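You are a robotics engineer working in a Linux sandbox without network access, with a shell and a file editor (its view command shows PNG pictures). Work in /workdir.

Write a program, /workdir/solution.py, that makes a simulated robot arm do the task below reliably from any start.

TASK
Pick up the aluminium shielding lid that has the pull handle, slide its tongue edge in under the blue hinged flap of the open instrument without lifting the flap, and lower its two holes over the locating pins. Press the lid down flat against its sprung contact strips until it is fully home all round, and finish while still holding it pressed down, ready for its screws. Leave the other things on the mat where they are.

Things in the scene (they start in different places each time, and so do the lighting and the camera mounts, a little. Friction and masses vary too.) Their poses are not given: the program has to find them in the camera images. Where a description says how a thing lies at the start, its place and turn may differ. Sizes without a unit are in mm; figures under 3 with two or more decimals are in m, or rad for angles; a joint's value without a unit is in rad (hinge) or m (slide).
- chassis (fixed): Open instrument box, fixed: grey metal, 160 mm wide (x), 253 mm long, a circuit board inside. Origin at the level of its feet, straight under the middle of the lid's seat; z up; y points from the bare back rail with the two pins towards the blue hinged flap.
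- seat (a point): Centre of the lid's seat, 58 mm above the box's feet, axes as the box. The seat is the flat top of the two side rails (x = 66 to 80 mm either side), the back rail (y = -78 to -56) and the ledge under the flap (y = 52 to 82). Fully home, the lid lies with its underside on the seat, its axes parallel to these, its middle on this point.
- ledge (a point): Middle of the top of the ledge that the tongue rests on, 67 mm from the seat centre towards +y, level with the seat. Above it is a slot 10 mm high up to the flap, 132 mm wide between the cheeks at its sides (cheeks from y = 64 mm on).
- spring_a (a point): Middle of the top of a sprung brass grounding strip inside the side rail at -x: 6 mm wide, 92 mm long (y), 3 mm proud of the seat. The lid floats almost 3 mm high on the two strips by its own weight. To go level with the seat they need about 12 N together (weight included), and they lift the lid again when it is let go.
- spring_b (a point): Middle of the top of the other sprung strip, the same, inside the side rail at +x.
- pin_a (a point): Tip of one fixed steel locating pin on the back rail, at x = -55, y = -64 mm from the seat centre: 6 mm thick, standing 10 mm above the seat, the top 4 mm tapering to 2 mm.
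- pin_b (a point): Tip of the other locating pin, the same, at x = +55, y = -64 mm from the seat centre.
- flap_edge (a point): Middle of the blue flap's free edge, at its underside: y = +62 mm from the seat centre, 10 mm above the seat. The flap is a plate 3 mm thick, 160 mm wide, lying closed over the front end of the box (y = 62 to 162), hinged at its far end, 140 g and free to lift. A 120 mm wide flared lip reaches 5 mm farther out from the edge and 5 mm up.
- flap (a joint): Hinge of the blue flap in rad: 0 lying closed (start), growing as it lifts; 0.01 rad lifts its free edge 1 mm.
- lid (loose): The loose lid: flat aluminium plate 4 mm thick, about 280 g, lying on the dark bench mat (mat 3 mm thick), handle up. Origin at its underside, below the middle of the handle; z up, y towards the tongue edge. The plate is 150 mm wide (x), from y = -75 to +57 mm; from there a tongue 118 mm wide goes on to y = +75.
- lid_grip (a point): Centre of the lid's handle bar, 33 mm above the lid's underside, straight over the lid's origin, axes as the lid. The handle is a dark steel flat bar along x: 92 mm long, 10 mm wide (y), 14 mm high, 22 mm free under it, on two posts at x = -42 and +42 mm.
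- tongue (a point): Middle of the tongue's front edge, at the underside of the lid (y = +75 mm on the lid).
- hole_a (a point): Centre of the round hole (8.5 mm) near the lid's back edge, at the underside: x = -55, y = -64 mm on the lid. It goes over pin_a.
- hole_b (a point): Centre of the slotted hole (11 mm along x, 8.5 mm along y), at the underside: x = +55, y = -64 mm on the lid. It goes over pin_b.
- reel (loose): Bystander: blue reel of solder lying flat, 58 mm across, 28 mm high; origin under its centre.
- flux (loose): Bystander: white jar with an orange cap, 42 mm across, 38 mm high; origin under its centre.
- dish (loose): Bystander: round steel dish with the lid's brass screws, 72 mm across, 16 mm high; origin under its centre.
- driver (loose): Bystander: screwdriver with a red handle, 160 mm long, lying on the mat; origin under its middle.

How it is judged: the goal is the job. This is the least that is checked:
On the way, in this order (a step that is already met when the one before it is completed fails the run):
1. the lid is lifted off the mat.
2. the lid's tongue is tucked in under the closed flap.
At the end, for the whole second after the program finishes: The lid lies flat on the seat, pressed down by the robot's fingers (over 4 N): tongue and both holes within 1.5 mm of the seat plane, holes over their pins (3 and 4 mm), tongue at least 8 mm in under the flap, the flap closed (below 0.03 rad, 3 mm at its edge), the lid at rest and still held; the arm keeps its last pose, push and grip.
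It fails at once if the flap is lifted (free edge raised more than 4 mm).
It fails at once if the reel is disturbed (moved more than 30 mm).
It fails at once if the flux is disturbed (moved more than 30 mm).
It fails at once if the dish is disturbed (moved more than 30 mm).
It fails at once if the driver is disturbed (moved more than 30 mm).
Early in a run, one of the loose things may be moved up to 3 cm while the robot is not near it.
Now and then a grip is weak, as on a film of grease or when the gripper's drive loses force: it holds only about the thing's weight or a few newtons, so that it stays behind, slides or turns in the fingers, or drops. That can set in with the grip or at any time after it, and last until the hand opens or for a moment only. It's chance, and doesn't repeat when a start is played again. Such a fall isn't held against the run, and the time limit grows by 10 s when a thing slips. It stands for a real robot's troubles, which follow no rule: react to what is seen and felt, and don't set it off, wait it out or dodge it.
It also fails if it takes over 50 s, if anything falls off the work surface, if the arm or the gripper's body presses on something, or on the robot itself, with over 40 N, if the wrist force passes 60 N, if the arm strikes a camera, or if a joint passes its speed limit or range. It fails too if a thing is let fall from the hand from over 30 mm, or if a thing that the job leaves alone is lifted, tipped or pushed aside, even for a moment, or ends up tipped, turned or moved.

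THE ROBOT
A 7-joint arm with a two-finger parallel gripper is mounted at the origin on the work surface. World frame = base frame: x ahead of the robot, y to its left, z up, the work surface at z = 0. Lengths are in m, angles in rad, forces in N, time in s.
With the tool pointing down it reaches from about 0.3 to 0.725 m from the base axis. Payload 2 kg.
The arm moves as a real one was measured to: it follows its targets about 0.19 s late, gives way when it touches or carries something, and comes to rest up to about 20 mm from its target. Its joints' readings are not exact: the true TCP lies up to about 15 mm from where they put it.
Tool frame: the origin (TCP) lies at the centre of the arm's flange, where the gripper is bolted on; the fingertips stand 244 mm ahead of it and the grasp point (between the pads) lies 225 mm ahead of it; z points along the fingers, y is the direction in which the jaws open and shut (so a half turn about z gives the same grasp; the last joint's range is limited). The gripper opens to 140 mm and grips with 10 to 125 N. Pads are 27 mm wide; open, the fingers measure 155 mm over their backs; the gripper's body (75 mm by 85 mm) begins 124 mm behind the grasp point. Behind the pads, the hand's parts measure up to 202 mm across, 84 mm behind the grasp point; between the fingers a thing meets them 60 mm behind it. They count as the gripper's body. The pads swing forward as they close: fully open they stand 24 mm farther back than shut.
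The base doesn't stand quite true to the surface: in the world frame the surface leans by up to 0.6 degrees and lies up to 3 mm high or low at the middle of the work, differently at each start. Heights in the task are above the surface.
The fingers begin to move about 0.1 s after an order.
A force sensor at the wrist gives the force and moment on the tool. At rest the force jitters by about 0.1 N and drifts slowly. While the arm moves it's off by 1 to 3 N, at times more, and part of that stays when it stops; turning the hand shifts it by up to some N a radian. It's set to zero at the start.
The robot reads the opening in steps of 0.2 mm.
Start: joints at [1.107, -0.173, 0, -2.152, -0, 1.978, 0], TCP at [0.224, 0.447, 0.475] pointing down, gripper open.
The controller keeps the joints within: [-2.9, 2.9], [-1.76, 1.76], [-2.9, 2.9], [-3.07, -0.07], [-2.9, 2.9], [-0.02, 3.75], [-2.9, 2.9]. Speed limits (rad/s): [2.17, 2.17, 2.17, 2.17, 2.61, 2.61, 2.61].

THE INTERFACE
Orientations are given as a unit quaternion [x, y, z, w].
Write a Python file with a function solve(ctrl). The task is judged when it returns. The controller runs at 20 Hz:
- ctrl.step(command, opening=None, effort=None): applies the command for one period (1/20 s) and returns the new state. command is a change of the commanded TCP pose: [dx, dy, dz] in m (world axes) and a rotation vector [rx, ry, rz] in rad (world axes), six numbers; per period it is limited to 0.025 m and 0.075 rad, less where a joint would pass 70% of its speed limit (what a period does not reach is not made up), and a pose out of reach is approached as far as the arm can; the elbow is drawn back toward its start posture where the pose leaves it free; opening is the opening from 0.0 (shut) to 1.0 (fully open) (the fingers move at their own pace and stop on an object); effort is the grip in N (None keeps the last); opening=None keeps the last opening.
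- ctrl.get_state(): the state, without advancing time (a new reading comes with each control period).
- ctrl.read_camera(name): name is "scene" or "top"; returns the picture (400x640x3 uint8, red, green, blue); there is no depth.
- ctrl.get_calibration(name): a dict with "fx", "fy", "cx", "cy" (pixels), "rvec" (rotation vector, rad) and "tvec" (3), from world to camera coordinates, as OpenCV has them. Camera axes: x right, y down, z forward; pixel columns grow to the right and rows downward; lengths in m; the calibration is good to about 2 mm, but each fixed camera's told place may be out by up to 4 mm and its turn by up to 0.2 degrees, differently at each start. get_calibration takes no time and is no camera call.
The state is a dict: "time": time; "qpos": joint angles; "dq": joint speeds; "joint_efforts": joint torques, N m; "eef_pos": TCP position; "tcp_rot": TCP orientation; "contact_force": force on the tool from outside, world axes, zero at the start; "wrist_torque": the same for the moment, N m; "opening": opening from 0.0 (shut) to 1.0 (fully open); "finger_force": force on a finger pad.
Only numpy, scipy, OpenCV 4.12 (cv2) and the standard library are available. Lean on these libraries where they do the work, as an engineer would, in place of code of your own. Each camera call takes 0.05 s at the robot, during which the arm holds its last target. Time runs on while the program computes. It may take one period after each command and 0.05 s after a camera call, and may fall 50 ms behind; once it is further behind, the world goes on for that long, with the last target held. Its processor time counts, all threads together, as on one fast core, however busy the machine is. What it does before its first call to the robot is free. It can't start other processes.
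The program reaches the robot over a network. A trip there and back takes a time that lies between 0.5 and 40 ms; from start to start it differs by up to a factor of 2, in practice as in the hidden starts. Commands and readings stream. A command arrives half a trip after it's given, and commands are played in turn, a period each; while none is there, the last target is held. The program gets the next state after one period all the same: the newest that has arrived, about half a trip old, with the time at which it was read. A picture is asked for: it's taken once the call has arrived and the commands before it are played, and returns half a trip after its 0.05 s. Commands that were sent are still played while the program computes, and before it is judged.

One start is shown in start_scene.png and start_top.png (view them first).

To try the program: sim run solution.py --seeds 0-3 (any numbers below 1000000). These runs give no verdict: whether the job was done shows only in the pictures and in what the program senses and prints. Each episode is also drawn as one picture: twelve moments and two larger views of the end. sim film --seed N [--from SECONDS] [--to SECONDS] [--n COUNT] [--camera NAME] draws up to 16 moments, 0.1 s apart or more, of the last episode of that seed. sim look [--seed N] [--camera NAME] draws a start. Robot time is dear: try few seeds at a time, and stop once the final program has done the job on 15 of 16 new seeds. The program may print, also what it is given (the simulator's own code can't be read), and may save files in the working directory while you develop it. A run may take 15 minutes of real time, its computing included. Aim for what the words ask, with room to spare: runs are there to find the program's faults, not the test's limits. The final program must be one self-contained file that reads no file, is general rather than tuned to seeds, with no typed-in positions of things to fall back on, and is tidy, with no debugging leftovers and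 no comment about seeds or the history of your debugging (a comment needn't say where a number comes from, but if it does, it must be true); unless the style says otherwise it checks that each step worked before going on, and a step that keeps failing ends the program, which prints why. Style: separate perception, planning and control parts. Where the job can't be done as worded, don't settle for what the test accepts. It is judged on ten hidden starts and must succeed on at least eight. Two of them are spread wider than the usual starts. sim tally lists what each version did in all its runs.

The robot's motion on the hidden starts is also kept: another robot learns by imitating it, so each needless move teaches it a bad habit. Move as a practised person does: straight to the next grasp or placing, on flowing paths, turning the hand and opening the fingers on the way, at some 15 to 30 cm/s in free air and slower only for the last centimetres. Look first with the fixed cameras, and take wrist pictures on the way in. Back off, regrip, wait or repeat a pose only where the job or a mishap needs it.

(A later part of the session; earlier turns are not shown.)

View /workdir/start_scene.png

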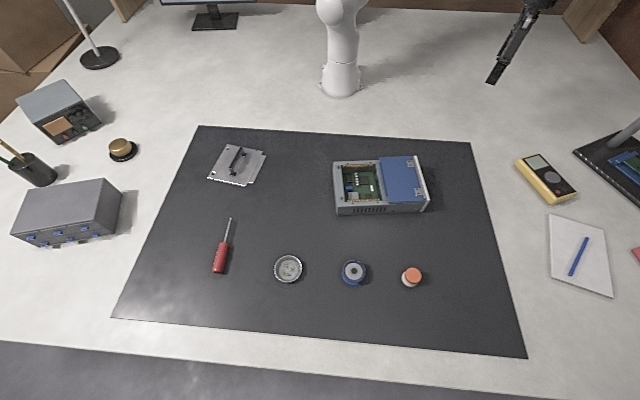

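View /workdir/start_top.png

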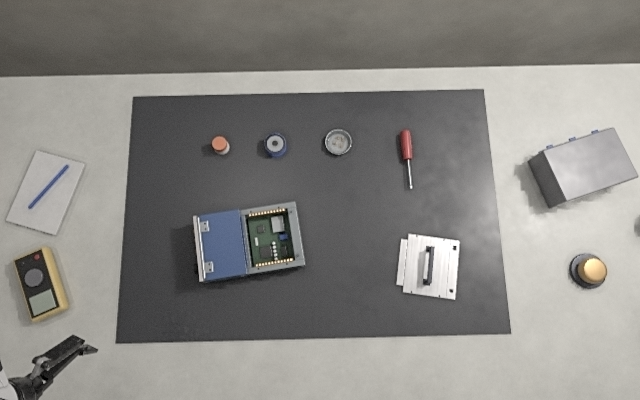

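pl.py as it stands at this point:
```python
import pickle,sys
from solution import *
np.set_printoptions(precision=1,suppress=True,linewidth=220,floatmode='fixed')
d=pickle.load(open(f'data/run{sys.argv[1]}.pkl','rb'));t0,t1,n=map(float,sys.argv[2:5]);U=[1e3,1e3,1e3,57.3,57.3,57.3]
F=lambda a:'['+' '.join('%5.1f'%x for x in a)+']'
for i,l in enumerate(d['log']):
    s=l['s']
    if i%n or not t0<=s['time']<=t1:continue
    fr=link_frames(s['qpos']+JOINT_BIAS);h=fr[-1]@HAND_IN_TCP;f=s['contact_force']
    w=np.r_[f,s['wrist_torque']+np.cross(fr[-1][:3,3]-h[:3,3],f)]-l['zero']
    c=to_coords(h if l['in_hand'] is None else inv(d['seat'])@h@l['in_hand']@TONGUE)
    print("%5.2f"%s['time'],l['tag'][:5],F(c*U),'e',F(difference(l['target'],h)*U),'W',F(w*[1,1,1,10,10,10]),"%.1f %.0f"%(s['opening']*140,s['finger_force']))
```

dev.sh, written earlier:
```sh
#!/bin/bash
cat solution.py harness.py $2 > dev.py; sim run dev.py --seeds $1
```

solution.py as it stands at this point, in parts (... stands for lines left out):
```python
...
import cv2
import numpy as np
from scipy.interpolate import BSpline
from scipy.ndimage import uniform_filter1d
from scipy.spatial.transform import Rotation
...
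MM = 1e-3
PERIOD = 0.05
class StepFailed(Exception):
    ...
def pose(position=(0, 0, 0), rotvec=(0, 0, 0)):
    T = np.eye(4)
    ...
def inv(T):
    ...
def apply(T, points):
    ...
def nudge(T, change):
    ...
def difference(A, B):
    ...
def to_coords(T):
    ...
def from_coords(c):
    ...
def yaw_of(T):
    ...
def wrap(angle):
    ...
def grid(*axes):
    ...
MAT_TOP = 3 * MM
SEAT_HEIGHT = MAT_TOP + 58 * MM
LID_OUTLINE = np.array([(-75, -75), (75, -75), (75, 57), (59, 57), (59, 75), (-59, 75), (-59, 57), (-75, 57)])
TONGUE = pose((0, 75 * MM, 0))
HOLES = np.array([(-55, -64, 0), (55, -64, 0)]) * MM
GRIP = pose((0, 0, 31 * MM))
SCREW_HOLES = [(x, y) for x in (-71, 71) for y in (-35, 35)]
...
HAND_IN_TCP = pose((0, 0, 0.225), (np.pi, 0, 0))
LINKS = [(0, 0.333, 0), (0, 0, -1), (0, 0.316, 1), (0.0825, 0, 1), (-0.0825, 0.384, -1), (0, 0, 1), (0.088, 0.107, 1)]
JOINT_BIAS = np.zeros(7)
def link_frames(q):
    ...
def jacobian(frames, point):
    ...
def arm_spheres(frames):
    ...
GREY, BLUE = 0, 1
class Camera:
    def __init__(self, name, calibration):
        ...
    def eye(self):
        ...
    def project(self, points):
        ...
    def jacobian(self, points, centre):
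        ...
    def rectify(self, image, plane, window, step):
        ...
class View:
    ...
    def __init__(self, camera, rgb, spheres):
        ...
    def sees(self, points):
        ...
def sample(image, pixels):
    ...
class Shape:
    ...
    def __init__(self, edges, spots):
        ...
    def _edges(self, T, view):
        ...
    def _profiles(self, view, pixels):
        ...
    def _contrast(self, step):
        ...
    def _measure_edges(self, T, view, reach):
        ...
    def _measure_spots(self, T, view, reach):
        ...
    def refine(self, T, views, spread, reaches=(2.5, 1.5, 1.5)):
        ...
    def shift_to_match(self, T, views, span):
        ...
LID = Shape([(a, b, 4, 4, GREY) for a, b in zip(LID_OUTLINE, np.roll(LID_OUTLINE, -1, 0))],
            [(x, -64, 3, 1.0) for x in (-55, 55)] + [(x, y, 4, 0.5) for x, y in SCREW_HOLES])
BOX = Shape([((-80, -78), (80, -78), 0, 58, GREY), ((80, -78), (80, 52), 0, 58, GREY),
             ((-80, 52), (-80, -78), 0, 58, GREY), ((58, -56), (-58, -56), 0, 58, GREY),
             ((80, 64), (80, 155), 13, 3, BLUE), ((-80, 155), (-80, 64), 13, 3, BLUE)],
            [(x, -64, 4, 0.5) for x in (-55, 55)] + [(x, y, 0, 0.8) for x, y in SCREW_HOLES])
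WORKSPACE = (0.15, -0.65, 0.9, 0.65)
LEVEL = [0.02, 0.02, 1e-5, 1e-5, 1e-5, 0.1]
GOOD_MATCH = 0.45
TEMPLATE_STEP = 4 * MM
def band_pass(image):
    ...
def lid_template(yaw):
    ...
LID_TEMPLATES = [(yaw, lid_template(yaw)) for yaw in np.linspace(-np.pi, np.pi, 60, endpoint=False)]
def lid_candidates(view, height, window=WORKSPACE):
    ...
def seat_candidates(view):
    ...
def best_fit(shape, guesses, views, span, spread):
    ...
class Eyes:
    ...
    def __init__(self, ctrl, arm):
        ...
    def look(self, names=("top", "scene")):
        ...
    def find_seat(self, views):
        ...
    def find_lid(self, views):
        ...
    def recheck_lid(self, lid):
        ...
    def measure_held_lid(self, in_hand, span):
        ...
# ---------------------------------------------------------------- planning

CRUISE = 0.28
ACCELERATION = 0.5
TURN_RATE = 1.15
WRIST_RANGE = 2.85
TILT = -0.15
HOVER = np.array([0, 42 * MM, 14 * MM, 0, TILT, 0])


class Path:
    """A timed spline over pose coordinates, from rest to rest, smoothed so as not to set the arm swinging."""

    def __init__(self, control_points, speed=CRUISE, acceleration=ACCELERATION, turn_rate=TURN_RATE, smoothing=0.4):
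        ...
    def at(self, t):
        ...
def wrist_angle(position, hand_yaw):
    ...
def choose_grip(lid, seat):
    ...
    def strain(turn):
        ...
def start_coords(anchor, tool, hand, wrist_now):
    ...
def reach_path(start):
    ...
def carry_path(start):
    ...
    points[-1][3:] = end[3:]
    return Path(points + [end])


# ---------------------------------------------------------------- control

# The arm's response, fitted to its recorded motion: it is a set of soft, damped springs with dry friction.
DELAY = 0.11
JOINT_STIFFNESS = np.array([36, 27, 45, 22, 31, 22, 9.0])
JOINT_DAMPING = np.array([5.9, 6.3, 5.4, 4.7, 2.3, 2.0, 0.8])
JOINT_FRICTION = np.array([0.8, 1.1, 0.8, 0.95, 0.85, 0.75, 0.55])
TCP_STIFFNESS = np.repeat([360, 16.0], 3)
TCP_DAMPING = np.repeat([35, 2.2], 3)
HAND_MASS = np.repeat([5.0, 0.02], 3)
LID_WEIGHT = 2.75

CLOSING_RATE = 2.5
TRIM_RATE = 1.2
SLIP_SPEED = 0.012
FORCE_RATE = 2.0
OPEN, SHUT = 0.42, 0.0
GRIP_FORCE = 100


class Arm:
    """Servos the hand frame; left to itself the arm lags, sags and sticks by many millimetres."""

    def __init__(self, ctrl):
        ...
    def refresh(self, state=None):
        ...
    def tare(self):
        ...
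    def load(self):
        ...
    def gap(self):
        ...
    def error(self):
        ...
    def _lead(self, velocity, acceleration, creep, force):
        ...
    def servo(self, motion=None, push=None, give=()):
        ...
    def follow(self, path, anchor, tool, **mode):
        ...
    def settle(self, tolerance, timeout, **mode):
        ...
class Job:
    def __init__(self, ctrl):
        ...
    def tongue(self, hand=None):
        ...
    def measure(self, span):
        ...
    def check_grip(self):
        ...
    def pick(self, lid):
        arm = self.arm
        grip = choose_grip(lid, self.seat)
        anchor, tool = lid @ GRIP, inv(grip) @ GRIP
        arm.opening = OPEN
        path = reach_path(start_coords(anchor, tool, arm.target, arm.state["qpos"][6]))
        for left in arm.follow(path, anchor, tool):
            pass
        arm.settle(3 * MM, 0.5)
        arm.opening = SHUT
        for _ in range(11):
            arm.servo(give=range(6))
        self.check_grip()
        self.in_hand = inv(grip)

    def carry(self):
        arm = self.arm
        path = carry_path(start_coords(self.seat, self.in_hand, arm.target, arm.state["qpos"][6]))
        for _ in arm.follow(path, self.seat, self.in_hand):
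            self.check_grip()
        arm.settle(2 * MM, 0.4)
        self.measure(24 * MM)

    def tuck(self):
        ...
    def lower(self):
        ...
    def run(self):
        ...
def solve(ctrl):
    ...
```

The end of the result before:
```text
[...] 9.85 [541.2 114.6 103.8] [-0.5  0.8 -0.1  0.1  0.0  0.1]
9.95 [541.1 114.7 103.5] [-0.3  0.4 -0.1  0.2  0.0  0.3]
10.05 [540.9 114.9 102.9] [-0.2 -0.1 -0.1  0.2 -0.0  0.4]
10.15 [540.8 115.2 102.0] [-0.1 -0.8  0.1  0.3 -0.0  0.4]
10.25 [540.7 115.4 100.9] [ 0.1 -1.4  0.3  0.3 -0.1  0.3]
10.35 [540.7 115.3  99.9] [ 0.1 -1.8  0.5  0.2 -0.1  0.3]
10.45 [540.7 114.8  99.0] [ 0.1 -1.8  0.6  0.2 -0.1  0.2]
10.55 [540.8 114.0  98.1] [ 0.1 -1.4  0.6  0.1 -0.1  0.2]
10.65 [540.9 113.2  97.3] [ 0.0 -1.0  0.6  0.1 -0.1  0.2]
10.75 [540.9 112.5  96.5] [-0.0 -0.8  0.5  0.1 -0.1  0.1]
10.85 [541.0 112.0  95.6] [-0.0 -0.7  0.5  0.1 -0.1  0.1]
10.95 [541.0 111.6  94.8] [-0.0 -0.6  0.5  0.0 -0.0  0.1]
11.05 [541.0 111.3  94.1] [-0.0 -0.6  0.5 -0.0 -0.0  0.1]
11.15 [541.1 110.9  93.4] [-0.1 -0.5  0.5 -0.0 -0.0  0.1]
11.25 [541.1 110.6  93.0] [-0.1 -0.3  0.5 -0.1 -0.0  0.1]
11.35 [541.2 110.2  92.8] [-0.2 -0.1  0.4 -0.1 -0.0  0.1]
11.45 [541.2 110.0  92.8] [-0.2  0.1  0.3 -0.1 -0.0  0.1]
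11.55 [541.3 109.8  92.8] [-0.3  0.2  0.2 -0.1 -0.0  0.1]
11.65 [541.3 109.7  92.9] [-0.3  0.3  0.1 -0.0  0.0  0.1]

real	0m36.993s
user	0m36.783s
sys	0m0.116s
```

```bash
cd /workdir; python3 - <<'E'
s=open('solution.py').read()
s=s.replace("DELAY = 0.11","DELAY = 0.12").replace("[5.0, 0.02]","[6.0, 0.02]").replace("CLOSING_RATE = 2.5","CLOSING_RATE = 4.0").replace("TRIM_RATE = 1.2","TRIM_RATE = 1.5")
s=s.replace("[0, 42 * MM, 14 * MM, 0, TILT, 0]","[0, 34 * MM, 22 * MM, 0, TILT, 0]")
s=s.replace("        self.in_hand = inv(grip)\n","        self.in_hand = inv(grip)\n        arm.payload = LID_WEIGHT\n")
open('solution.py','w').write(s)
E
./dev.sh 3-3 && python3 pl.py 1 3 50 2
```

```text
seed 3: ran (16.82 s, 0.08 s of it while the program computed)
  peaks (forces smoothed over 0.04 s; joint_speed as a share of its limit): {'wrist_N': 31.0, 'joint_speed': 0.32}
  printed:
    8.00 carry exp [ 0.7 33.5 21.3 -0.1 -8.6  0.0] seen [22.1 40.0 21.4  1.0 -8.7 -0.4] 0.8 F [ 0.4 -0.7 -3.0] M [ 5.4  2.0 -0.1] cpu 38
    11.64 tuck exp [ 0.8 74.1 -1.2 -0.0 -8.6 -0.2] seen [ 0.8 71.9  0.3 -0.1 -8.2 -0.6] 0.65 F [ 0.2 -0.6  3.3] M [ 1.1 -3.6 -0.6] cpu 32
    13.88 lower exp [ 0.3 76.1  1.3  0.2 -0.1  0.1] seen [ 1.4 75.5  2.9 -0.1  0.1 -0.1] 0.6 F [ 0.6 -0.3  8.6] M [-3.7 -5.4 -0.3] cpu 27
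    15.52 lower exp [ 0.0 75.3  0.9 -0.1  0.1 -0.0] seen [ 1.1 75.1  2.0 -0.1 -0.0 -0.7] 0.57 F [-3.1  0.7 27.0] M [-2.4 -7.6 -0.2] cpu 31
    log 1 matches [0.84, 0.79, 0.84, 0.8, 0.65, 0.6, 0.57] [('pick', 0.3), ('carry', 5.1), ('tuck', 8.1), ('lower', 11.7)]
seed 3 drawn, picture: /workdir/pics/film_16_3.png
1 run
 3.07 pick [475.1 -160.7 185.7 -26.7  -0.2   0.1] e [ -5.6  11.5   2.2   0.1  -0.2   2.3] W [ -0.7  -1.5   0.5   3.6  -0.7  -0.0] 58.8 0
 3.17 pick [485.0 -185.5 177.9 -30.2  -0.3   0.1] e [ -5.2  11.4   3.1   0.2  -0.2   2.2] W [ -0.0  -0.9   0.1   1.8   0.6  -0.1] 58.8 0
 3.27 pick [493.8 -208.0 166.7 -33.4  -0.4   0.2] e [ -4.3  10.5   4.7   0.2  -0.4   1.9] W [  0.3  -1.5   0.2   2.8   1.1  -0.2] 58.8 0
 3.37 pick [500.7 -226.4 151.4 -35.9  -0.6   0.2] e [ -3.2   9.5   6.9   0.3  -0.5   1.5] W [ -0.1  -2.1  -0.4   4.0   0.1  -0.3] 58.8 0
 3.47 pick [505.3 -239.7 132.8 -37.6  -0.7   0.2] e [ -2.2   9.2   9.0   0.4  -0.6   1.2] W [  0.4  -2.0   0.2   3.4   1.0  -0.2] 58.8 0
 3.57 pick [507.7 -246.7 112.4 -38.3  -0.7   0.2] e [ -1.4   8.4  10.9   0.5  -0.6   0.8] W [ -0.7  -1.5  -0.1   2.7  -0.8  -0.1] 58.8 0
 3.67 pick [509.6 -248.8  93.3 -38.5  -0.6   0.0] e [ -2.0   7.5  11.1   0.5  -0.4   0.5] W [ -0.1  -1.5  -0.5   3.4   0.6  -0.1] 58.8 0
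 3.77 pick [510.7 -248.4  76.9 -38.3  -0.5  -0.2] e [ -3.0   6.7  10.2   0.5  -0.2   0.3] W [  0.5  -0.8  -0.3   2.2   1.8  -0.2] 58.8 0
 3.87 pick [510.8 -247.4  63.6 -38.2  -0.4  -0.3] e [ -3.1   5.7   8.8   0.5  -0.0   0.2] W [ -0.4  -0.7  -0.9   1.9   0.2  -0.0] 58.8 0
 3.97 pick [510.4 -246.3  53.0 -38.1  -0.3  -0.3] e [ -2.7   4.6   7.1   0.4   0.1   0.1] W [ -0.1  -0.6  -0.4   1.9   0.8   0.0] 58.8 0
 4.07 pick [509.8 -245.3  44.8 -38.1  -0.2  -0.3] e [ -2.1   3.6   5.5   0.3   0.2   0.0] W [ -0.1  -1.3  -0.4   3.3   0.9  -0.0] 58.8 0
 4.17 pick [509.2 -244.5  39.0 -38.1  -0.1  -0.3] e [ -1.5   2.8   4.1   0.3   0.2   0.0] W [  0.1  -0.9  -0.6   2.2   1.2  -0.0] 58.8 0
 4.27 pick [508.8 -243.5  35.3 -38.0   0.0  -0.3] e [ -1.1   1.8   3.0   0.2   0.2  -0.0] W [  0.3  -0.8  -0.6   2.1   1.8  -0.0] 58.8 0
 4.37 pick [508.5 -242.0  33.5 -38.0   0.1  -0.2] e [ -0.8   0.4   2.0  -0.0   0.2  -0.0] W [ -0.6  -1.2  -0.5   3.3   0.1  -0.1] 58.8 0
 4.47 pick [508.6 -241.2  33.2 -38.0   0.2  -0.1] e [ -0.9  -0.5   1.1  -0.1   0.2  -0.1] W [ -0.5  -1.0  -0.3   2.8  -0.1  -0.1] 58.8 0
 4.57 pick [508.2 -241.6  33.0 -37.8   0.1  -0.1] e [ -0.5  -0.1   1.0   0.0   0.1  -0.2] W [ -0.4  -1.0   0.1   2.4   0.0  -0.1] 58.8 0
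 4.67 pick [508.0 -241.6  32.7 -37.8  -0.0  -0.1] e [ -0.2  -0.1   1.3   0.1   0.0  -0.2] W [ -0.1  -0.9  -0.1   2.0   0.5   0.0] 52.9 0
 4.77 pick [508.0 -240.8  32.1 -37.8   0.2   0.0] e [ -0.3  -0.9   1.9  -0.2   0.1  -0.2] W [ -0.5  -0.8  -0.5   2.1  -0.1  -0.0] 28.0 0
 4.87 pick [508.2 -240.7  32.3 -37.8   0.3   0.1] e [ -0.5  -1.0   1.7  -0.3   0.2  -0.2] W [  1.1  -1.6  -1.3   0.8  -0.6   1.2] 6.6 101
 4.97 pick [508.2 -240.5  32.2 -37.8   0.4   0.1] e [ -0.5  -1.2   1.8  -0.4   0.2  -0.2] W [ -0.2  -0.8  -1.1   1.3   1.1  -0.0] 6.6 101
 5.07 pick [508.1 -240.5  32.1 -37.8   0.5   0.1] e [ -0.4  -1.2   1.9  -0.4   0.2  -0.3] W [ -0.0  -1.0   1.3   1.3   1.9  -0.5] 6.6 101
 5.17 carry [ -1.2 -291.4 -59.2 -40.5   0.5   0.1] e [ -0.3  -1.1   1.9  -0.5   0.2  -0.4] W [  0.1  -0.8   0.3   1.0   1.7  -0.6] 6.6 101
 5.27 carry [ -1.8 -293.0 -59.0 -40.5   0.1   0.0] e [  0.1   0.3   1.2  -0.1   0.0  -0.4] W [  0.0  -1.0  -3.9   2.5   1.7  -0.1] 6.6 100
 5.37 carry [ -1.6 -293.8 -57.6 -40.7  -0.2  -0.1] e [  0.0   0.8   0.2   0.2  -0.0  -0.2] W [  0.2  -0.9  -3.6   2.5   1.8  -0.0] 6.6 100
 5.47 carry [ -1.1 -293.4 -53.9 -40.7  -0.2  -0.2] e [ -0.4   0.3  -0.8   0.3  -0.0  -0.2] W [ -0.2  -0.7  -4.3   2.4   1.2  -0.0] 6.6 100
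 5.57 carry [ -0.2 -293.0 -46.6 -40.8  -0.2  -0.2] e [ -1.2  -0.1  -2.2   0.3   0.0  -0.1] W [  0.2  -0.8  -4.2   2.6   2.1  -0.1] 6.6 100
 5.67 carry [  0.9 -292.7 -34.4 -40.7  -0.1  -0.2] e [ -2.3  -0.3  -3.9   0.2   0.1  -0.1] W [ -0.3  -1.2  -4.1   3.0   0.8  -0.1] 6.6 100
 5.77 carry [  2.0 -290.9 -17.3 -40.6   0.0  -0.1] e [ -3.3  -1.4  -5.7   0.0   0.1  -0.2] W [ -0.2  -1.9  -3.9   3.5   0.8  -0.2] 6.6 100
 5.87 carry [  2.4 -284.3   3.1 -40.0   0.1   0.0] e [ -3.7  -4.6  -6.5  -0.2   0.1  -0.4] W [  0.1  -1.9  -3.5   2.2   1.5  -0.3] 6.6 100
 5.97 carry [  1.6 -269.7  23.1 -38.6   0.2   0.3] e [ -2.7  -9.8  -6.1  -0.6   0.0  -0.7] W [ -0.4  -1.5  -2.6   2.1   0.9  -0.2] 6.6 100
 6.07 carry [  0.4 -249.3  40.0 -36.4  -0.1   0.6] e [ -1.4 -13.8  -6.1  -0.8  -0.1  -1.0] W [ -0.3  -3.1  -2.0   5.5   0.9  -0.2] 6.6 100
 6.17 carry [ -0.5 -224.3  51.3 -33.3  -0.7   0.6] e [ -0.4 -15.5  -6.0  -0.8  -0.2  -1.3] W [ -0.3  -2.7  -1.6   5.2   0.5  -0.3] 6.6 100
 6.27 carry [ -0.9 -196.7  55.9 -29.6  -1.7   0.4] e [  0.0 -15.0  -5.7  -0.5  -0.1  -1.4] W [  0.2  -0.5  -2.5   1.5  -0.5  -0.1] 6.6 100
 6.37 carry [ -1.8 -169.1  55.7 -25.6  -2.9   0.2] e [  0.6 -13.1  -5.1  -0.1  -0.1  -1.5] W [ -0.2  -0.4  -3.0   1.9   0.3  -0.0] 6.6 100
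 6.47 carry [ -3.2 -141.1  53.4 -21.5  -4.0   0.2] e [  1.5 -11.6  -3.8   0.2  -0.2  -1.5] W [  0.3  -1.3  -3.5   4.7   1.6  -0.1] 6.6 100
 6.57 carry [ -4.2 -113.6  50.6 -17.5  -5.0   0.2] e [  1.8 -10.5  -2.4   0.4  -0.3  -1.6] W [  0.3  -0.2  -3.3   3.0   1.1  -0.1] 6.6 100
 6.67 carry [ -5.4 -87.7  48.4 -13.7  -5.9   0.1] e [  2.5  -9.5  -1.7   0.5  -0.2  -1.5] W [  0.4   0.2  -3.2   2.7   1.8  -0.0] 6.6 100
 6.77 carry [ -6.2 -64.2  46.1 -10.3  -6.6   0.1] e [  2.8  -8.1  -1.2   0.5  -0.1  -1.5] W [  0.9   0.6  -2.7   2.3   2.5  -0.2] 6.6 100
 6.87 carry [ -6.8 -43.5  43.0  -7.4  -7.3   0.1] e [  3.1  -6.7  -0.2   0.5  -0.1  -1.4] W [  0.1  -0.4  -3.7   4.6   1.6  -0.0] 6.6 100
 6.97 carry [ -6.1 -25.3  40.1  -5.0  -7.8   0.1] e [  2.3  -5.5   0.3   0.5  -0.1  -1.2] W [  0.2   0.4  -3.3   3.1   1.7   0.0] 6.6 100
 7.07 carry [ -4.8  -9.3  36.9  -3.1  -8.1   0.1] e [  1.2  -4.8   0.8   0.4  -0.1  -1.1] W [  0.3  -0.7  -2.8   5.7   1.8  -0.0] 6.6 100
 7.17 carry [ -3.3   4.3  33.5  -1.7  -8.4   0.1] e [  0.2  -4.4   1.2   0.3  -0.1  -0.9] W [  0.0  -0.5  -3.5   5.1   1.2   0.1] 6.6 100
 7.27 carry [ -2.0  15.4  30.1  -0.7  -8.5   0.1] e [ -0.5  -4.0   1.5   0.2  -0.1  -0.7] W [  0.0  -0.3  -3.6   4.8   1.3   0.1] 6.6 100
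 7.37 carry [ -0.8  23.9  26.8  -0.1  -8.6   0.1] e [ -1.0  -3.7   1.7   0.2  -0.1  -0.5] W [  0.3  -0.2  -3.3   4.8   2.0   0.0] 6.6 100
 7.47 carry [  0.1  30.0  24.2   0.1  -8.6   0.1] e [ -1.3  -3.4   1.7   0.1  -0.1  -0.4] W [  0.3  -0.2  -3.4   4.4   1.9  -0.1] 6.6 100
 7.57 carry [  0.4  34.2  22.2   0.2  -8.6   0.0] e [ -1.0  -3.5   1.8  -0.0  -0.0  -0.3] W [  0.5  -0.6  -3.7   5.2   2.4  -0.1] 6.6 100
 7.67 carry [  0.1  36.2  21.4   0.2  -8.6   0.1] e [ -0.4  -3.3   1.4  -0.0  -0.1  -0.2] W [  0.0  -0.4  -3.4   5.0   1.8  -0.1] 6.6 100
 7.77 carry [  0.1  36.4  21.4   0.2  -8.6   0.1] e [ -0.3  -2.6   0.8  -0.0  -0.1  -0.2] W [  0.3  -0.5  -2.9   5.1   2.0  -0.0] 6.6 100
 7.87 carry [  0.3  35.3  21.4   0.1  -8.6   0.1] e [ -0.4  -1.3   0.6  -0.0  -0.1  -0.1] W [  0.5  -0.8  -2.9   5.5   2.0  -0.1] 6.6 100
 8.10 tuck [ 22.2  39.5  21.4   0.9  -8.7  -0.4] e [ -0.7   1.0   0.7   0.0  -0.0   0.2] W [  0.0  -0.3  -0.1  -0.2   0.0  -0.0] 6.6 100
 8.20 tuck [ 22.1  40.1  21.4   1.0  -8.7  -0.4] e [ -0.6   0.4   0.7   0.0  -0.0   0.1] W [ -0.1  -0.5  -0.1   0.3  -0.3   0.1] 6.6 100
 8.30 tuck [ 21.6  41.7  21.3   1.2  -8.8  -0.4] e [ -0.5  -1.1   0.6   0.0  -0.0  -0.1] W [ -0.1  -0.1   0.3  -0.1  -0.4   0.1] 6.6 100
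 8.40 tuck [ 20.7  43.1  20.7   1.3  -8.8  -0.4] e [ -0.3  -2.2   0.7   0.1  -0.1  -0.2] W [  0.0  -0.5   0.1   0.9   0.0   0.0] 6.6 100
 8.50 tuck [ 19.4  44.0  19.5   1.2  -8.8  -0.4] e [ -0.3  -2.6   1.1   0.1  -0.1  -0.2] W [ -0.1  -0.2  -0.1  -0.0  -0.4   0.1] 6.6 100
 8.60 tuck [ 17.4  44.4  17.8   1.1  -8.8  -0.4] e [ -0.3  -2.2   1.3   0.1  -0.0  -0.2] W [  0.3   0.1  -0.2  -0.6   0.4   0.0] 6.6 100
 8.70 tuck [ 14.7  45.1  15.8   0.9  -8.8  -0.3] e [ -0.1  -1.7   1.4   0.1  -0.0  -0.1] W [  0.0  -0.1  -0.0  -0.5  -0.1  -0.0] 6.6 100
 8.80 tuck [ 11.6  46.6  13.9   0.7  -8.8  -0.3] e [  0.1  -1.8   1.2   0.1  -0.0  -0.1] W [ -0.3  -0.1   0.0  -0.5  -0.6   0.0] 6.6 100
 8.90 tuck [  8.4  48.7  11.9   0.5  -8.7  -0.2] e [  0.5  -2.3   1.0   0.1   0.0  -0.1] W [ -0.1  -0.3  -0.3   0.1  -0.2   0.0] 6.6 100
 9.00 tuck [  5.6  50.8   9.7   0.4  -8.7  -0.2] e [  0.7  -2.6   0.8   0.1   0.0  -0.1] W [  0.4  -0.4  -0.1   0.3   1.0  -0.1] 6.6 100
 9.10 tuck [  3.3  52.8   7.3   0.3  -8.7  -0.1] e [  0.8  -2.5   0.7   0.1   0.1  -0.1] W [  0.3   0.2  -0.1  -0.6   0.6  -0.1] 6.6 100
 9.20 tuck [  1.6  54.3   4.9   0.2  -8.7  -0.1] e [  0.7  -2.0   0.7   0.1   0.1  -0.1] W [ -0.3  -0.1  -0.2   0.0  -0.7   0.0] 6.6 100
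 9.30 tuck [  0.4  55.1   3.1   0.1  -8.7  -0.1] e [  0.7  -1.1   0.3   0.1   0.1  -0.0] W [ -0.5  -0.0   0.2  -0.1  -1.0   0.1] 6.6 100
 9.40 tuck [ -0.2  55.4   1.6   0.0  -8.7  -0.1] e [  0.7   0.0  -0.3   0.1   0.1  -0.0] W [ -0.6  -0.2  -0.2   0.1  -1.0   0.1] 6.6 100
 9.50 tuck [ -0.1  55.3   0.6   0.0  -8.7  -0.1] e [  0.2   0.9  -0.8   0.1   0.1  -0.0] W [ -0.2  -0.4   0.4   0.6  -0.6   0.0] 6.6 100
 9.60 tuck [  0.3  55.3   0.2  -0.0  -8.7  -0.2] e [ -0.2   1.4  -1.4   0.1   0.2  -0.0] W [ -0.4  -0.2   1.2   0.8  -1.6   0.2] 6.6 101
 9.70 tuck [  0.3  55.3   0.2   0.0  -8.7  -0.2] e [ -0.3   1.6  -2.0   0.1   0.2  -0.0] W [ -0.5  -0.3   1.2   0.5  -2.0   0.1] 6.6 100
 9.80 tuck [  0.3  55.4   0.2   0.0  -8.7  -0.2] e [ -0.3   1.5  -2.2   0.1   0.2  -0.1] W [ -0.2  -0.3   1.2   0.3  -1.4  -0.1] 6.6 101
 9.90 tuck [  0.2  55.8   0.2   0.0  -8.7  -0.2] e [ -0.2   1.2  -2.2   0.1   0.2  -0.0] W [ -0.3  -0.3   1.5   0.5  -1.5  -0.1] 6.6 101
10.00 tuck [  0.1  56.0  -1.1   0.0  -8.7  -0.1] e [ -0.1   1.0  -1.0   0.1   0.1  -0.1] W [ -0.7  -0.8   3.7   0.9  -3.1  -0.3] 6.6 101
10.10 tuck [  0.8  56.3  -1.7   0.0  -8.6  -0.2] e [ -0.7   0.9  -0.3   0.0   0.2  -0.0] W [ -0.8  -1.0   5.8   1.2  -2.4  -0.1] 6.6 101
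10.20 tuck [  1.0  57.8  -1.3  -0.1  -8.5  -0.2] e [ -0.8   0.1  -0.5  -0.1   0.2   0.1] W [ -0.2  -1.4   4.1   1.3  -3.6  -0.5] 6.6 101
10.30 tuck [  0.7  61.0  -1.1  -0.2  -8.4  -0.2] e [ -0.3  -1.5  -0.5  -0.2   0.2   0.2] W [ -0.3  -1.4   3.3   2.0  -3.4  -0.5] 6.6 101
10.40 tuck [  0.3  64.5  -1.2  -0.2  -8.4  -0.3] e [  0.2  -2.7  -0.4  -0.2   0.3   0.1] W [ -0.4  -0.5   3.0   0.6  -3.4  -0.3] 6.6 101
10.50 tuck [  0.4  68.2  -1.3  -0.1  -8.4  -0.3] e [  0.1  -3.4  -0.3  -0.2   0.3   0.1] W [ -0.8  -0.8   4.5   1.5  -4.2  -0.2] 6.6 101
10.60 tuck [  0.7  71.0  -1.3  -0.1  -8.4  -0.3] e [ -0.2  -3.2  -0.4  -0.2   0.3   0.1] W [ -0.4  -0.7   4.0   1.0  -3.3  -0.4] 6.6 101
10.70 tuck [  0.9  72.9  -1.2  -0.1  -8.5  -0.2] e [ -0.5  -2.3  -0.5  -0.1   0.2   0.1] W [  0.0  -0.9   3.7   1.5  -2.7  -0.5] 6.6 101
10.80 tuck [  0.9  73.8  -1.2  -0.1  -8.5  -0.2] e [ -0.6  -1.3  -0.6  -0.1   0.2   0.1] W [ -0.1  -0.8   3.7   1.2  -3.0  -0.5] 6.6 101
10.90 tuck [  0.8  74.1  -1.1  -0.1  -8.5  -0.2] e [ -0.6  -0.2  -0.7  -0.1   0.2   0.0] W [ -0.0  -1.1   3.5   1.7  -3.2  -0.6] 6.6 101
11.00 tuck [  0.8  74.1  -1.2  -0.0  -8.5  -0.2] e [ -0.7   0.5  -0.7  -0.1   0.2   0.0] W [  0.1  -0.8   3.7   1.6  -2.8  -0.5] 6.6 101
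11.10 tuck [  0.8  74.1  -1.2  -0.0  -8.5  -0.2] e [ -0.7   0.8  -0.7  -0.1   0.2   0.0] W [  0.0  -0.9   3.9   1.9  -2.9  -0.5] 6.6 101
11.20 tuck [  0.8  74.1  -1.2  -0.0  -8.6  -0.2] e [ -0.7   0.9  -0.7  -0.1   0.2   0.0] W [  0.1  -0.8   3.9   1.5  -3.3  -0.5] 6.6 101
11.30 tuck [  0.8  74.1  -1.1  -0.0  -8.6  -0.2] e [ -0.7   0.9  -0.7  -0.0   0.2   0.0] W [  0.2  -0.9   3.3   1.7  -3.4  -0.6] 6.6 101
11.40 tuck [  0.8  74.1  -1.1  -0.0  -8.6  -0.2] e [ -0.7   0.9  -0.8  -0.0   0.2  -0.0] W [  0.5  -0.7   3.3   1.3  -3.2  -0.7] 6.6 101
11.50 tuck [  0.8  74.1  -1.1  -0.0  -8.6  -0.2] e [ -0.7   0.9  -0.8  -0.0   0.2  -0.0] W [  0.2  -0.6   3.3   1.2  -3.7  -0.6] 6.6 101
11.74 lower [  0.8  71.9   0.3  -0.1  -8.2  -0.6] e [ -0.7   0.9  -0.8   0.0   0.2  -0.0] W [  0.1  -0.7   3.7   1.2  -3.7  -0.6] 6.6 101
11.84 lower [  0.6  71.5  -1.1  -0.2  -8.2  -0.5] e [ -0.5   1.3   0.6   0.0   0.1   0.1] W [ -1.2  -1.7  10.0   3.2  -5.8  -0.7] 6.6 102
11.94 lower [  0.9  71.7  -1.2  -0.4  -8.1  -0.5] e [ -0.5   1.2   0.8  -0.1   0.1   0.2] W [ -1.0  -1.1  10.1   3.1  -5.7  -0.2] 6.6 102
12.04 lower [  1.0  72.4  -0.9  -0.7  -7.8  -0.4] e [ -0.2   0.6   0.7  -0.3   0.1   0.5] W [ -0.8  -1.3   8.8   3.1  -5.8  -0.5] 6.6 102
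12.14 lower [  0.8  72.8  -0.7  -0.8  -7.4  -0.3] e [  0.1   0.5   0.6  -0.4  -0.0   0.7] W [  0.8  -0.7   7.4   3.1  -6.5  -0.9] 6.6 102
12.24 lower [  0.7  73.1  -0.4  -0.8  -7.0  -0.2] e [  0.3   0.6   0.3  -0.4  -0.1   0.7] W [  0.0  -1.4   7.2   2.0  -5.5  -1.0] 6.6 102
12.34 lower [  0.6  73.3  -0.5  -0.7  -6.5  -0.1] e [  0.2   0.8   0.4  -0.4  -0.1   0.7] W [ -0.7  -1.9   8.5   2.8  -6.5  -0.7] 6.6 102
12.44 lower [  0.7  73.8  -0.5  -0.6  -5.9  -0.1] e [ -0.1   0.7   0.4  -0.4  -0.0   0.5] W [ -0.7  -1.8   8.9   2.5  -6.4  -0.7] 6.6 102
12.54 lower [  0.9  74.6  -0.6  -0.4  -5.2  -0.1] e [ -0.4   0.1   0.4  -0.3  -0.0   0.4] W [ -0.7  -1.3   8.8   1.3  -6.7  -0.7] 6.6 102
12.64 lower [  1.0  75.4  -0.6  -0.3  -4.5  -0.1] e [ -0.6  -0.6   0.4  -0.3   0.0   0.3] W [ -0.3  -1.7   8.8   2.1  -6.0  -0.8] 6.6 102
12.74 lower [  1.2  75.8  -0.4  -0.2  -3.9  -0.1] e [ -0.9  -0.9   0.2  -0.3   0.0   0.2] W [ -0.8  -1.5   9.3   1.2  -6.0  -0.6] 6.6 102
12.84 lower [  1.1  75.9  -0.3  -0.1  -3.2   0.0] e [ -0.9  -0.9   0.1  -0.3  -0.0   0.1] W [ -1.0  -1.0   9.9   0.6  -6.0  -0.8] 6.6 102
12.94 lower [  1.0  76.0   0.2  -0.0  -2.5   0.0] e [ -0.9  -0.9  -0.4  -0.3  -0.1   0.0] W [ -0.1  -0.8   9.7  -0.8  -3.9  -0.6] 6.6 102
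13.04 lower [  0.7  75.9   0.2   0.1  -1.9   0.1] e [ -0.8  -0.8  -0.5  -0.2  -0.1  -0.1] W [ -0.4  -1.1   9.4  -0.5  -4.9  -0.5] 6.6 102
13.14 lower [  0.6  75.8   0.3   0.1  -1.3   0.1] e [ -0.7  -0.7  -0.7  -0.2  -0.1  -0.1] W [ -0.3  -0.8   9.0  -1.0  -4.9  -0.5] 6.6 102
13.24 lower [  0.5  75.9   0.6   0.1  -0.8   0.1] e [ -0.7  -0.8  -0.9  -0.2  -0.1  -0.1] W [ -0.5  -1.0   9.4  -0.9  -5.2  -0.4] 6.6 102
13.34 lower [  0.4  76.0   0.9   0.2  -0.5   0.1] e [ -0.6  -0.9  -1.4  -0.1  -0.1  -0.2] W [ -0.1  -0.7   9.1  -2.3  -5.3  -0.5] 6.6 102
13.44 lower [  0.3  76.1   1.2   0.2  -0.3   0.1] e [ -0.6  -1.0  -1.7  -0.0  -0.1  -0.2] W [  0.8  -0.4   8.5  -3.2  -5.0  -0.6] 6.6 101
13.54 lower [  0.3  76.1   1.3   0.2  -0.2   0.1] e [ -0.6  -1.1  -2.0   0.0  -0.1  -0.2] W [  0.5  -0.3   8.4  -3.8  -5.7  -0.5] 6.6 101
13.64 lower [  0.3  76.1   1.3   0.2  -0.1   0.1] e [ -0.6  -1.1  -2.1   0.1  -0.1  -0.2] W [  0.7  -0.1   8.9  -4.1  -5.0  -0.4] 6.6 101
13.74 lower [  0.3  76.1   1.3   0.2  -0.1   0.1] e [ -0.6  -1.1  -2.1   0.1  -0.1  -0.2] W [  0.6  -0.2   8.6  -3.7  -5.3  -0.3] 6.6 101
13.97 lower [  1.3  75.5   2.9  -0.1   0.1  -0.1] e [ -0.5  -1.1  -2.1   0.2  -0.1  -0.2] W [  1.0   0.1   8.6  -4.1  -4.9  -0.2] 6.6 101
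14.07 lower [ -0.0  75.3   0.8  -0.1   0.1  -0.0] e [  0.8  -0.9  -0.1   0.2  -0.2  -0.2] W [ -4.3   0.4  31.3  -3.4  -6.1   0.2] 6.6 104
14.18 lower [  0.0  75.3   0.8  -0.1   0.1  -0.0] e [  0.7  -0.9  -0.0   0.2  -0.2  -0.2] W [ -4.8   0.2  33.5  -2.1  -5.0  -0.2] 6.6 104
14.28 lower [  0.0  75.3   0.9  -0.1   0.1  -0.0] e [  0.7  -0.9  -0.1   0.2  -0.2  -0.2] W [ -3.8   0.5  29.1  -2.3  -6.9   0.1] 6.6 104
14.38 lower [  0.1  75.3   0.9  -0.1   0.1  -0.0] e [  0.7  -0.9  -0.1   0.2  -0.2  -0.2] W [ -3.6   0.7  28.7  -2.8  -6.8  -0.2] 6.6 104
14.47 lower [  0.1  75.3   0.9  -0.1   0.1  -0.0] e [  0.7  -0.9  -0.1   0.2  -0.2  -0.2] W [ -3.4   0.4  28.2  -1.9  -6.8   0.2] 6.6 104
14.57 lower [  0.1  75.3   0.9  -0.1   0.1  -0.0] e [  0.7  -0.9  -0.2   0.2  -0.2  -0.2] W [ -3.4   0.7  28.0  -2.6  -6.9  -0.2] 6.6 104
14.68 lower [  0.1  75.3   0.9  -0.1   0.1  -0.0] e [  0.7  -0.9  -0.2   0.2  -0.2  -0.2] W [ -3.5   0.5  27.7  -2.1  -7.7   0.2] 6.6 104
14.78 lower [  0.1  75.3   0.9  -0.1   0.1  -0.0] e [  0.7  -0.9  -0.2   0.2  -0.2  -0.2] W [ -3.2   0.7  27.6  -2.5  -7.0  -0.2] 6.6 104
14.88 lower [  0.1  75.3   0.9  -0.1   0.1  -0.0] e [  0.7  -0.9  -0.2   0.2  -0.2  -0.2] W [ -3.3   0.6  27.3  -2.3  -7.6   0.2] 6.6 104
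14.97 lower [  0.1  75.3   0.9  -0.1   0.1  -0.0] e [  0.7  -0.9  -0.2   0.2  -0.2  -0.2] W [ -3.2   0.6  27.3  -2.4  -7.5  -0.2] 6.6 104
15.07 lower [  0.1  75.3   0.9  -0.1   0.1  -0.0] e [  0.7  -0.9  -0.2   0.2  -0.2  -0.2] W [ -3.1   0.4  27.1  -1.8  -7.5   0.1] 6.6 104
15.18 lower [  0.1  75.3   0.9  -0.1   0.1  -0.0] e [  0.7  -0.9  -0.2   0.2  -0.2  -0.2] W [ -3.1   0.6  27.1  -2.2  -7.5  -0.2] 6.6 104
15.28 lower [  0.1  75.3   0.9  -0.1   0.1  -0.0] e [  0.7  -0.9  -0.2   0.2  -0.2  -0.2] W [ -3.2   0.6  27.0  -2.3  -7.8   0.1] 6.6 104
15.38 lower [  0.1  75.3   0.9  -0.1   0.1  -0.0] e [  0.7  -0.9  -0.2   0.2  -0.2  -0.2] W [ -3.0   0.7  27.0  -2.5  -7.4  -0.2] 6.6 104
```

```bash
cd /workdir; cat > ov.py <<'E'
import pickle,sys
from solution import *
rows=[]
for k in sys.argv[1:]:
    d=pickle.load(open(f'data/run{k}.pkl','rb'));cols=[]
    for m in d['meas'][-6:]:
        col=[]
        for n,im,s in d['shots'][m['shot']:m['shot']+2]:
            cam=Camera(n,d['cal'][n]);cam.from_world=d['cams'][n];T=m.get('lid',m['hand']@m['in_hand']);c=np.round(cam.project(T[:3,3]));Z=5
            v=View(cam,im,arm_spheres(link_frames(s['qpos']+JOINT_BIAS)));w,px,_,wt=LID._edges(T,v)
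            o=cv2.resize(cv2.getRectSubPix(im,(91,81),tuple(c)),None,fx=Z,fy=Z,interpolation=cv2.INTER_CUBIC);f=lambda p:tuple(np.round((p-c+[45.5,40.5])*Z-.5).astype(int))
            for p,x in zip(px,wt):cv2.circle(o,f(p),1,(255,0,0) if x>0 else (0,120,255),-1)
            for p in cam.project(apply(T,LID.spots)):cv2.circle(o,f(p),1,(255,255,0),-1)
            for p in cam.project(apply(d['seat'],HOLES+[0,0,.01])):cv2.circle(o,f(p),1,(0,255,0),-1)
            col.append(o[:,:,::-1])
        cols.append(np.vstack(col))
    rows.append(np.hstack(cols))
W=max(r.shape[1] for r in rows)
cv2.imwrite('pics/z.png',np.vstack([np.pad(r,((0,0),(0,W-r.shape[1]),(0,0))) for r in rows]))
E
python3 ov.py 1
```

View /workdir/pics/z.png

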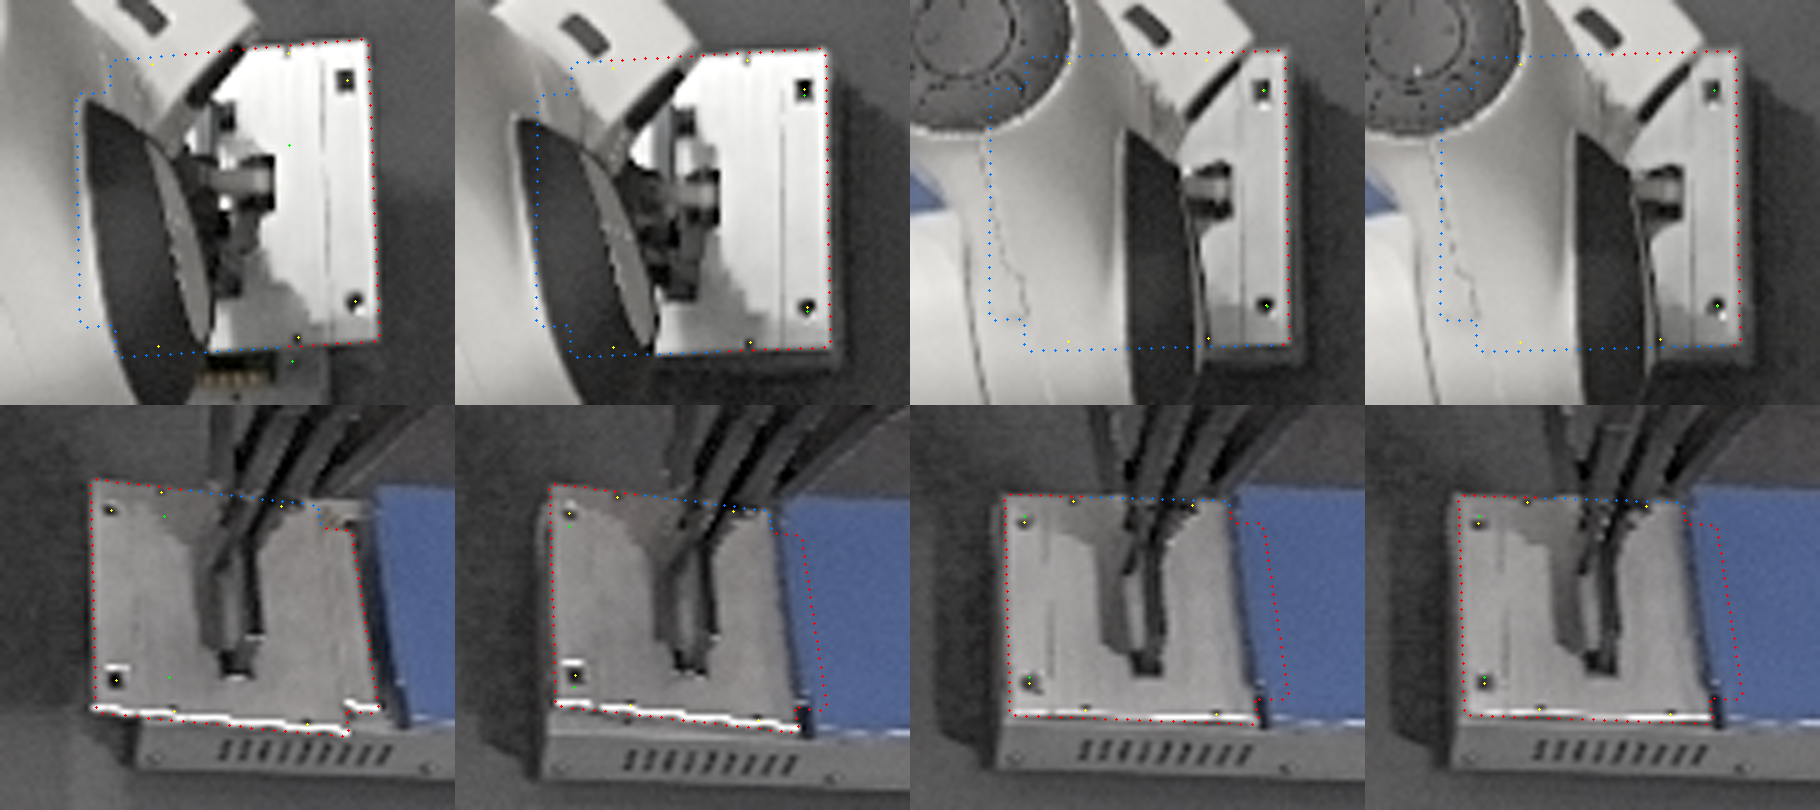

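```bash
cd /workdir; python3 - <<'E'
s=open('solution.py').read()
s=s.replace("self.measure(24 * MM)","self.measure(30 * MM)").replace("OPEN, SHUT = 0.42","OPEN, SHUT = 0.5")
open('solution.py','w').write(s)
E
for s in 0 4 5 7 8 10; do ./dev.sh $s-$s | grep -v "^1 run"; done
```

```text
seed 0: ran (17.87 s, 0.09 s of it while the program computed)
  peaks (forces smoothed over 0.04 s; joint_speed as a share of its limit): {'wrist_N': 29.67, 'joint_speed': 0.64}
  printed:
    8.75 carry exp [ 1.2 33.7 22.2 -0.5 -8.7 -0.1] seen [-36.2  40.2  20.2  -0.3  -7.8   1.4] 0.7 F [ 2.1 -2.7 -2.8] M [ 8.7  2.7 -1.1] cpu 55
    12.62 tuck exp [-0.3 73.7  0.4  0.1 -8.7 -0.0] seen [-1.7 72.7 -0.9  0.7 -8.9  0.6] 0.59 F [-0.1 -0.7  4.4] M [1.3 0.4 0.0] cpu 38
    14.95 lower exp [-0.5 76.9 -0.6  0.2 -0.1  0.1] seen [-2.5 74.0 -2.6  0.9 -0.2  0.6] 0.53 F [0.1 0.7 8.3] M [0.3 2.6 1.8] cpu 35
    16.57 lower exp [-3.6 73.6 -3.9  0.9 -0.2  0.7] seen [-2.2 73.6 -2.4  1.0 -0.3  0.9] 0.52 F [-2.3  0.8 27.0] M [ 0.9 -0.2  2.2] cpu 36
    log 2 matches [0.82, 0.69, 0.89, 0.7, 0.59, 0.53, 0.52] [('pick', 0.3), ('carry', 5.5), ('tuck', 8.8), ('lower', 12.7)]
seed 0 drawn, picture: /workdir/pics/film_17_0.png
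seed 4: ran (16.36 s, 0.1 s of it while the program computed)
  peaks (forces smoothed over 0.04 s; joint_speed as a share of its limit): {'wrist_N': 31.38, 'joint_speed': 0.5}
  printed:
    8.01 carry exp [ 1.1 33.9 21.6 -0.6 -8.6  0.1] seen [ 7.0 36.5 19.9 -0.3 -8.1  1.3] 0.74 F [ 0.9  2.1 -3.2] M [ 0.2  2.0 -0.4] cpu 71
    11.04 tuck exp [ 0.7 74.0  1.8 -0.1 -8.6 -0.1] seen [ 1.0 72.3  0.2  0.3 -9.1  0.3] 0.64 F [-0.4 -0.8  4.2] M [ 1.6 -2.8 -0.2] cpu 41
    13.43 lower exp [-0.1 76.1  1.2  0.0 -0.1 -0.1] seen [ 0.8 73.7  0.6 -0.5 -0.3 -0.0] 0.58 F [ 0.4 -1.1  8.3] M [-3.1 -1.1 -0.8] cpu 37
    15.05 lower exp [ 0.0 73.1 -1.2 -0.5 -0.4  0.1] seen [-0.0 73.3 -1.2 -0.5 -0.2  0.3] 0.58 F [ 0.3 -0.3 26.8] M [-1.4  2.4  0.6] cpu 34
    log 3 matches [0.82, 0.73, 0.89, 0.74, 0.64, 0.58, 0.58] [('pick', 0.3), ('carry', 5.1), ('tuck', 8.1), ('lower', 11.1)]
seed 4 drawn, picture: /workdir/pics/film_18_4.png
seed 5: ran (7.53 s, 0.09 s of it while the program computed)
  peaks (forces smoothed over 0.04 s; joint_speed as a share of its limit): {'wrist_N': 6.19, 'joint_speed': 0.35}
  printed:
    Stopped: the lid has slipped out of the fingers
    log 4 matches [0.86, 0.8, 0.85] [('pick', 0.3), ('carry', 5.6)]
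seed 5 drawn, picture: /workdir/pics/film_19_5.png
seed 7: ran (9.16 s, 0.12 s of it while the program computed)
  peaks (forces smoothed over 0.04 s; joint_speed as a share of its limit): {'wrist_N': 5.45, 'joint_speed': 0.37}
  printed:
    Stopped: the lid has slipped out of the fingers
    log 5 matches [0.85, 0.77, 0.88] [('pick', 0.3), ('carry', 5.8)]
seed 7 drawn, picture: /workdir/pics/film_20_7.png
seed 8: ran (17.96 s, 0.08 s of it while the program computed)
  peaks (forces smoothed over 0.04 s; joint_speed as a share of its limit): {'wrist_N': 30.39, 'joint_speed': 0.36}
  printed:
    9.34 carry exp [ 1.4 31.7 20.5  0.1 -8.8  0.0] seen [ 3.4 38.6 18.7  1.7 -9.3 -0.1] 0.76 F [-0.7  1.9 -2.6] M [-0.7 -0.3 -0.1] cpu 67
    12.68 tuck exp [-0.6 74.5 -1.4 -0.2 -8.5  0.0] seen [-0.1 71.5 -2.1 -0.6 -8.8 -0.3] 0.71 F [-0.4 -1.0  3.3] M [ 1.4 -0.7  0.3] cpu 43
    15.01 lower exp [ 0.1 76.8  0.3  0.1 -0.1  0.1] seen [ 0.7 76.0  1.4  0.2 -0.3  0.3] 0.64 F [-0.6  1.2  8.8] M [-5.7 -1.7  0.2] cpu 29
    16.65 lower exp [-0.7 75.4 -0.2  0.2 -0.3  0.4] seen [-0.5 75.2 -0.6  0.1 -0.5  0.2] 0.63 F [-2.4  1.2 27.2] M [-6.4 -1.3  0.6] cpu 37
    log 6 matches [0.69, 0.78, 0.85, 0.76, 0.71, 0.64, 0.63] [('pick', 0.3), ('carry', 5.6), ('tuck', 9.4), ('lower', 12.7)]
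seed 8 drawn, picture: /workdir/pics/film_21_8.png
seed 10: ran (17.45 s, 0.07 s of it while the program computed)
  peaks (forces smoothed over 0.04 s; joint_speed as a share of its limit): {'wrist_N': 28.55, 'joint_speed': 0.65}
  printed:
    8.72 carry exp [ 2.2 33.8 21.9 -0.4 -8.8 -0.2] seen [-34.6  40.2  23.2   0.6  -7.2   0.9] 0.76 F [ 0.3  0.4 -2.5] M [ 2.5  0.5 -0.2] cpu 57
    12.25 tuck exp [-0.6 73.7  4.0  0.0 -8.8  0.0] seen [-1.3 73.8  3.6  0.1 -8.6  0.6] 0.63 F [-0.1 -0.8  3.9] M [ 1.5 -1.3 -0.2] cpu 41
    14.53 lower exp [ 0.5 76.2  3.0 -0.1 -0.1 -0.0] seen [ 0.2 75.2  3.4  0.2 -0.0  0.3] 0.65 F [0.4 1.3 8.3] M [ 1.8  1.5 -0.1] cpu 38
    16.15 lower exp [-0.9 74.6  1.8  0.2 -0.0  0.4] seen [-0.4 74.9  1.9  0.3  0.0  0.3] 0.61 F [-2.0  1.0 27.0] M [ 4.7 -2.1  0.5] cpu 33
    log 7 matches [0.83, 0.79, 0.84, 0.76, 0.63, 0.65, 0.61] [('pick', 0.2), ('carry', 5.5), ('tuck', 8.8), ('lower', 12.3)]
seed 10 drawn, picture: /workdir/pics/film_22_10.png
```

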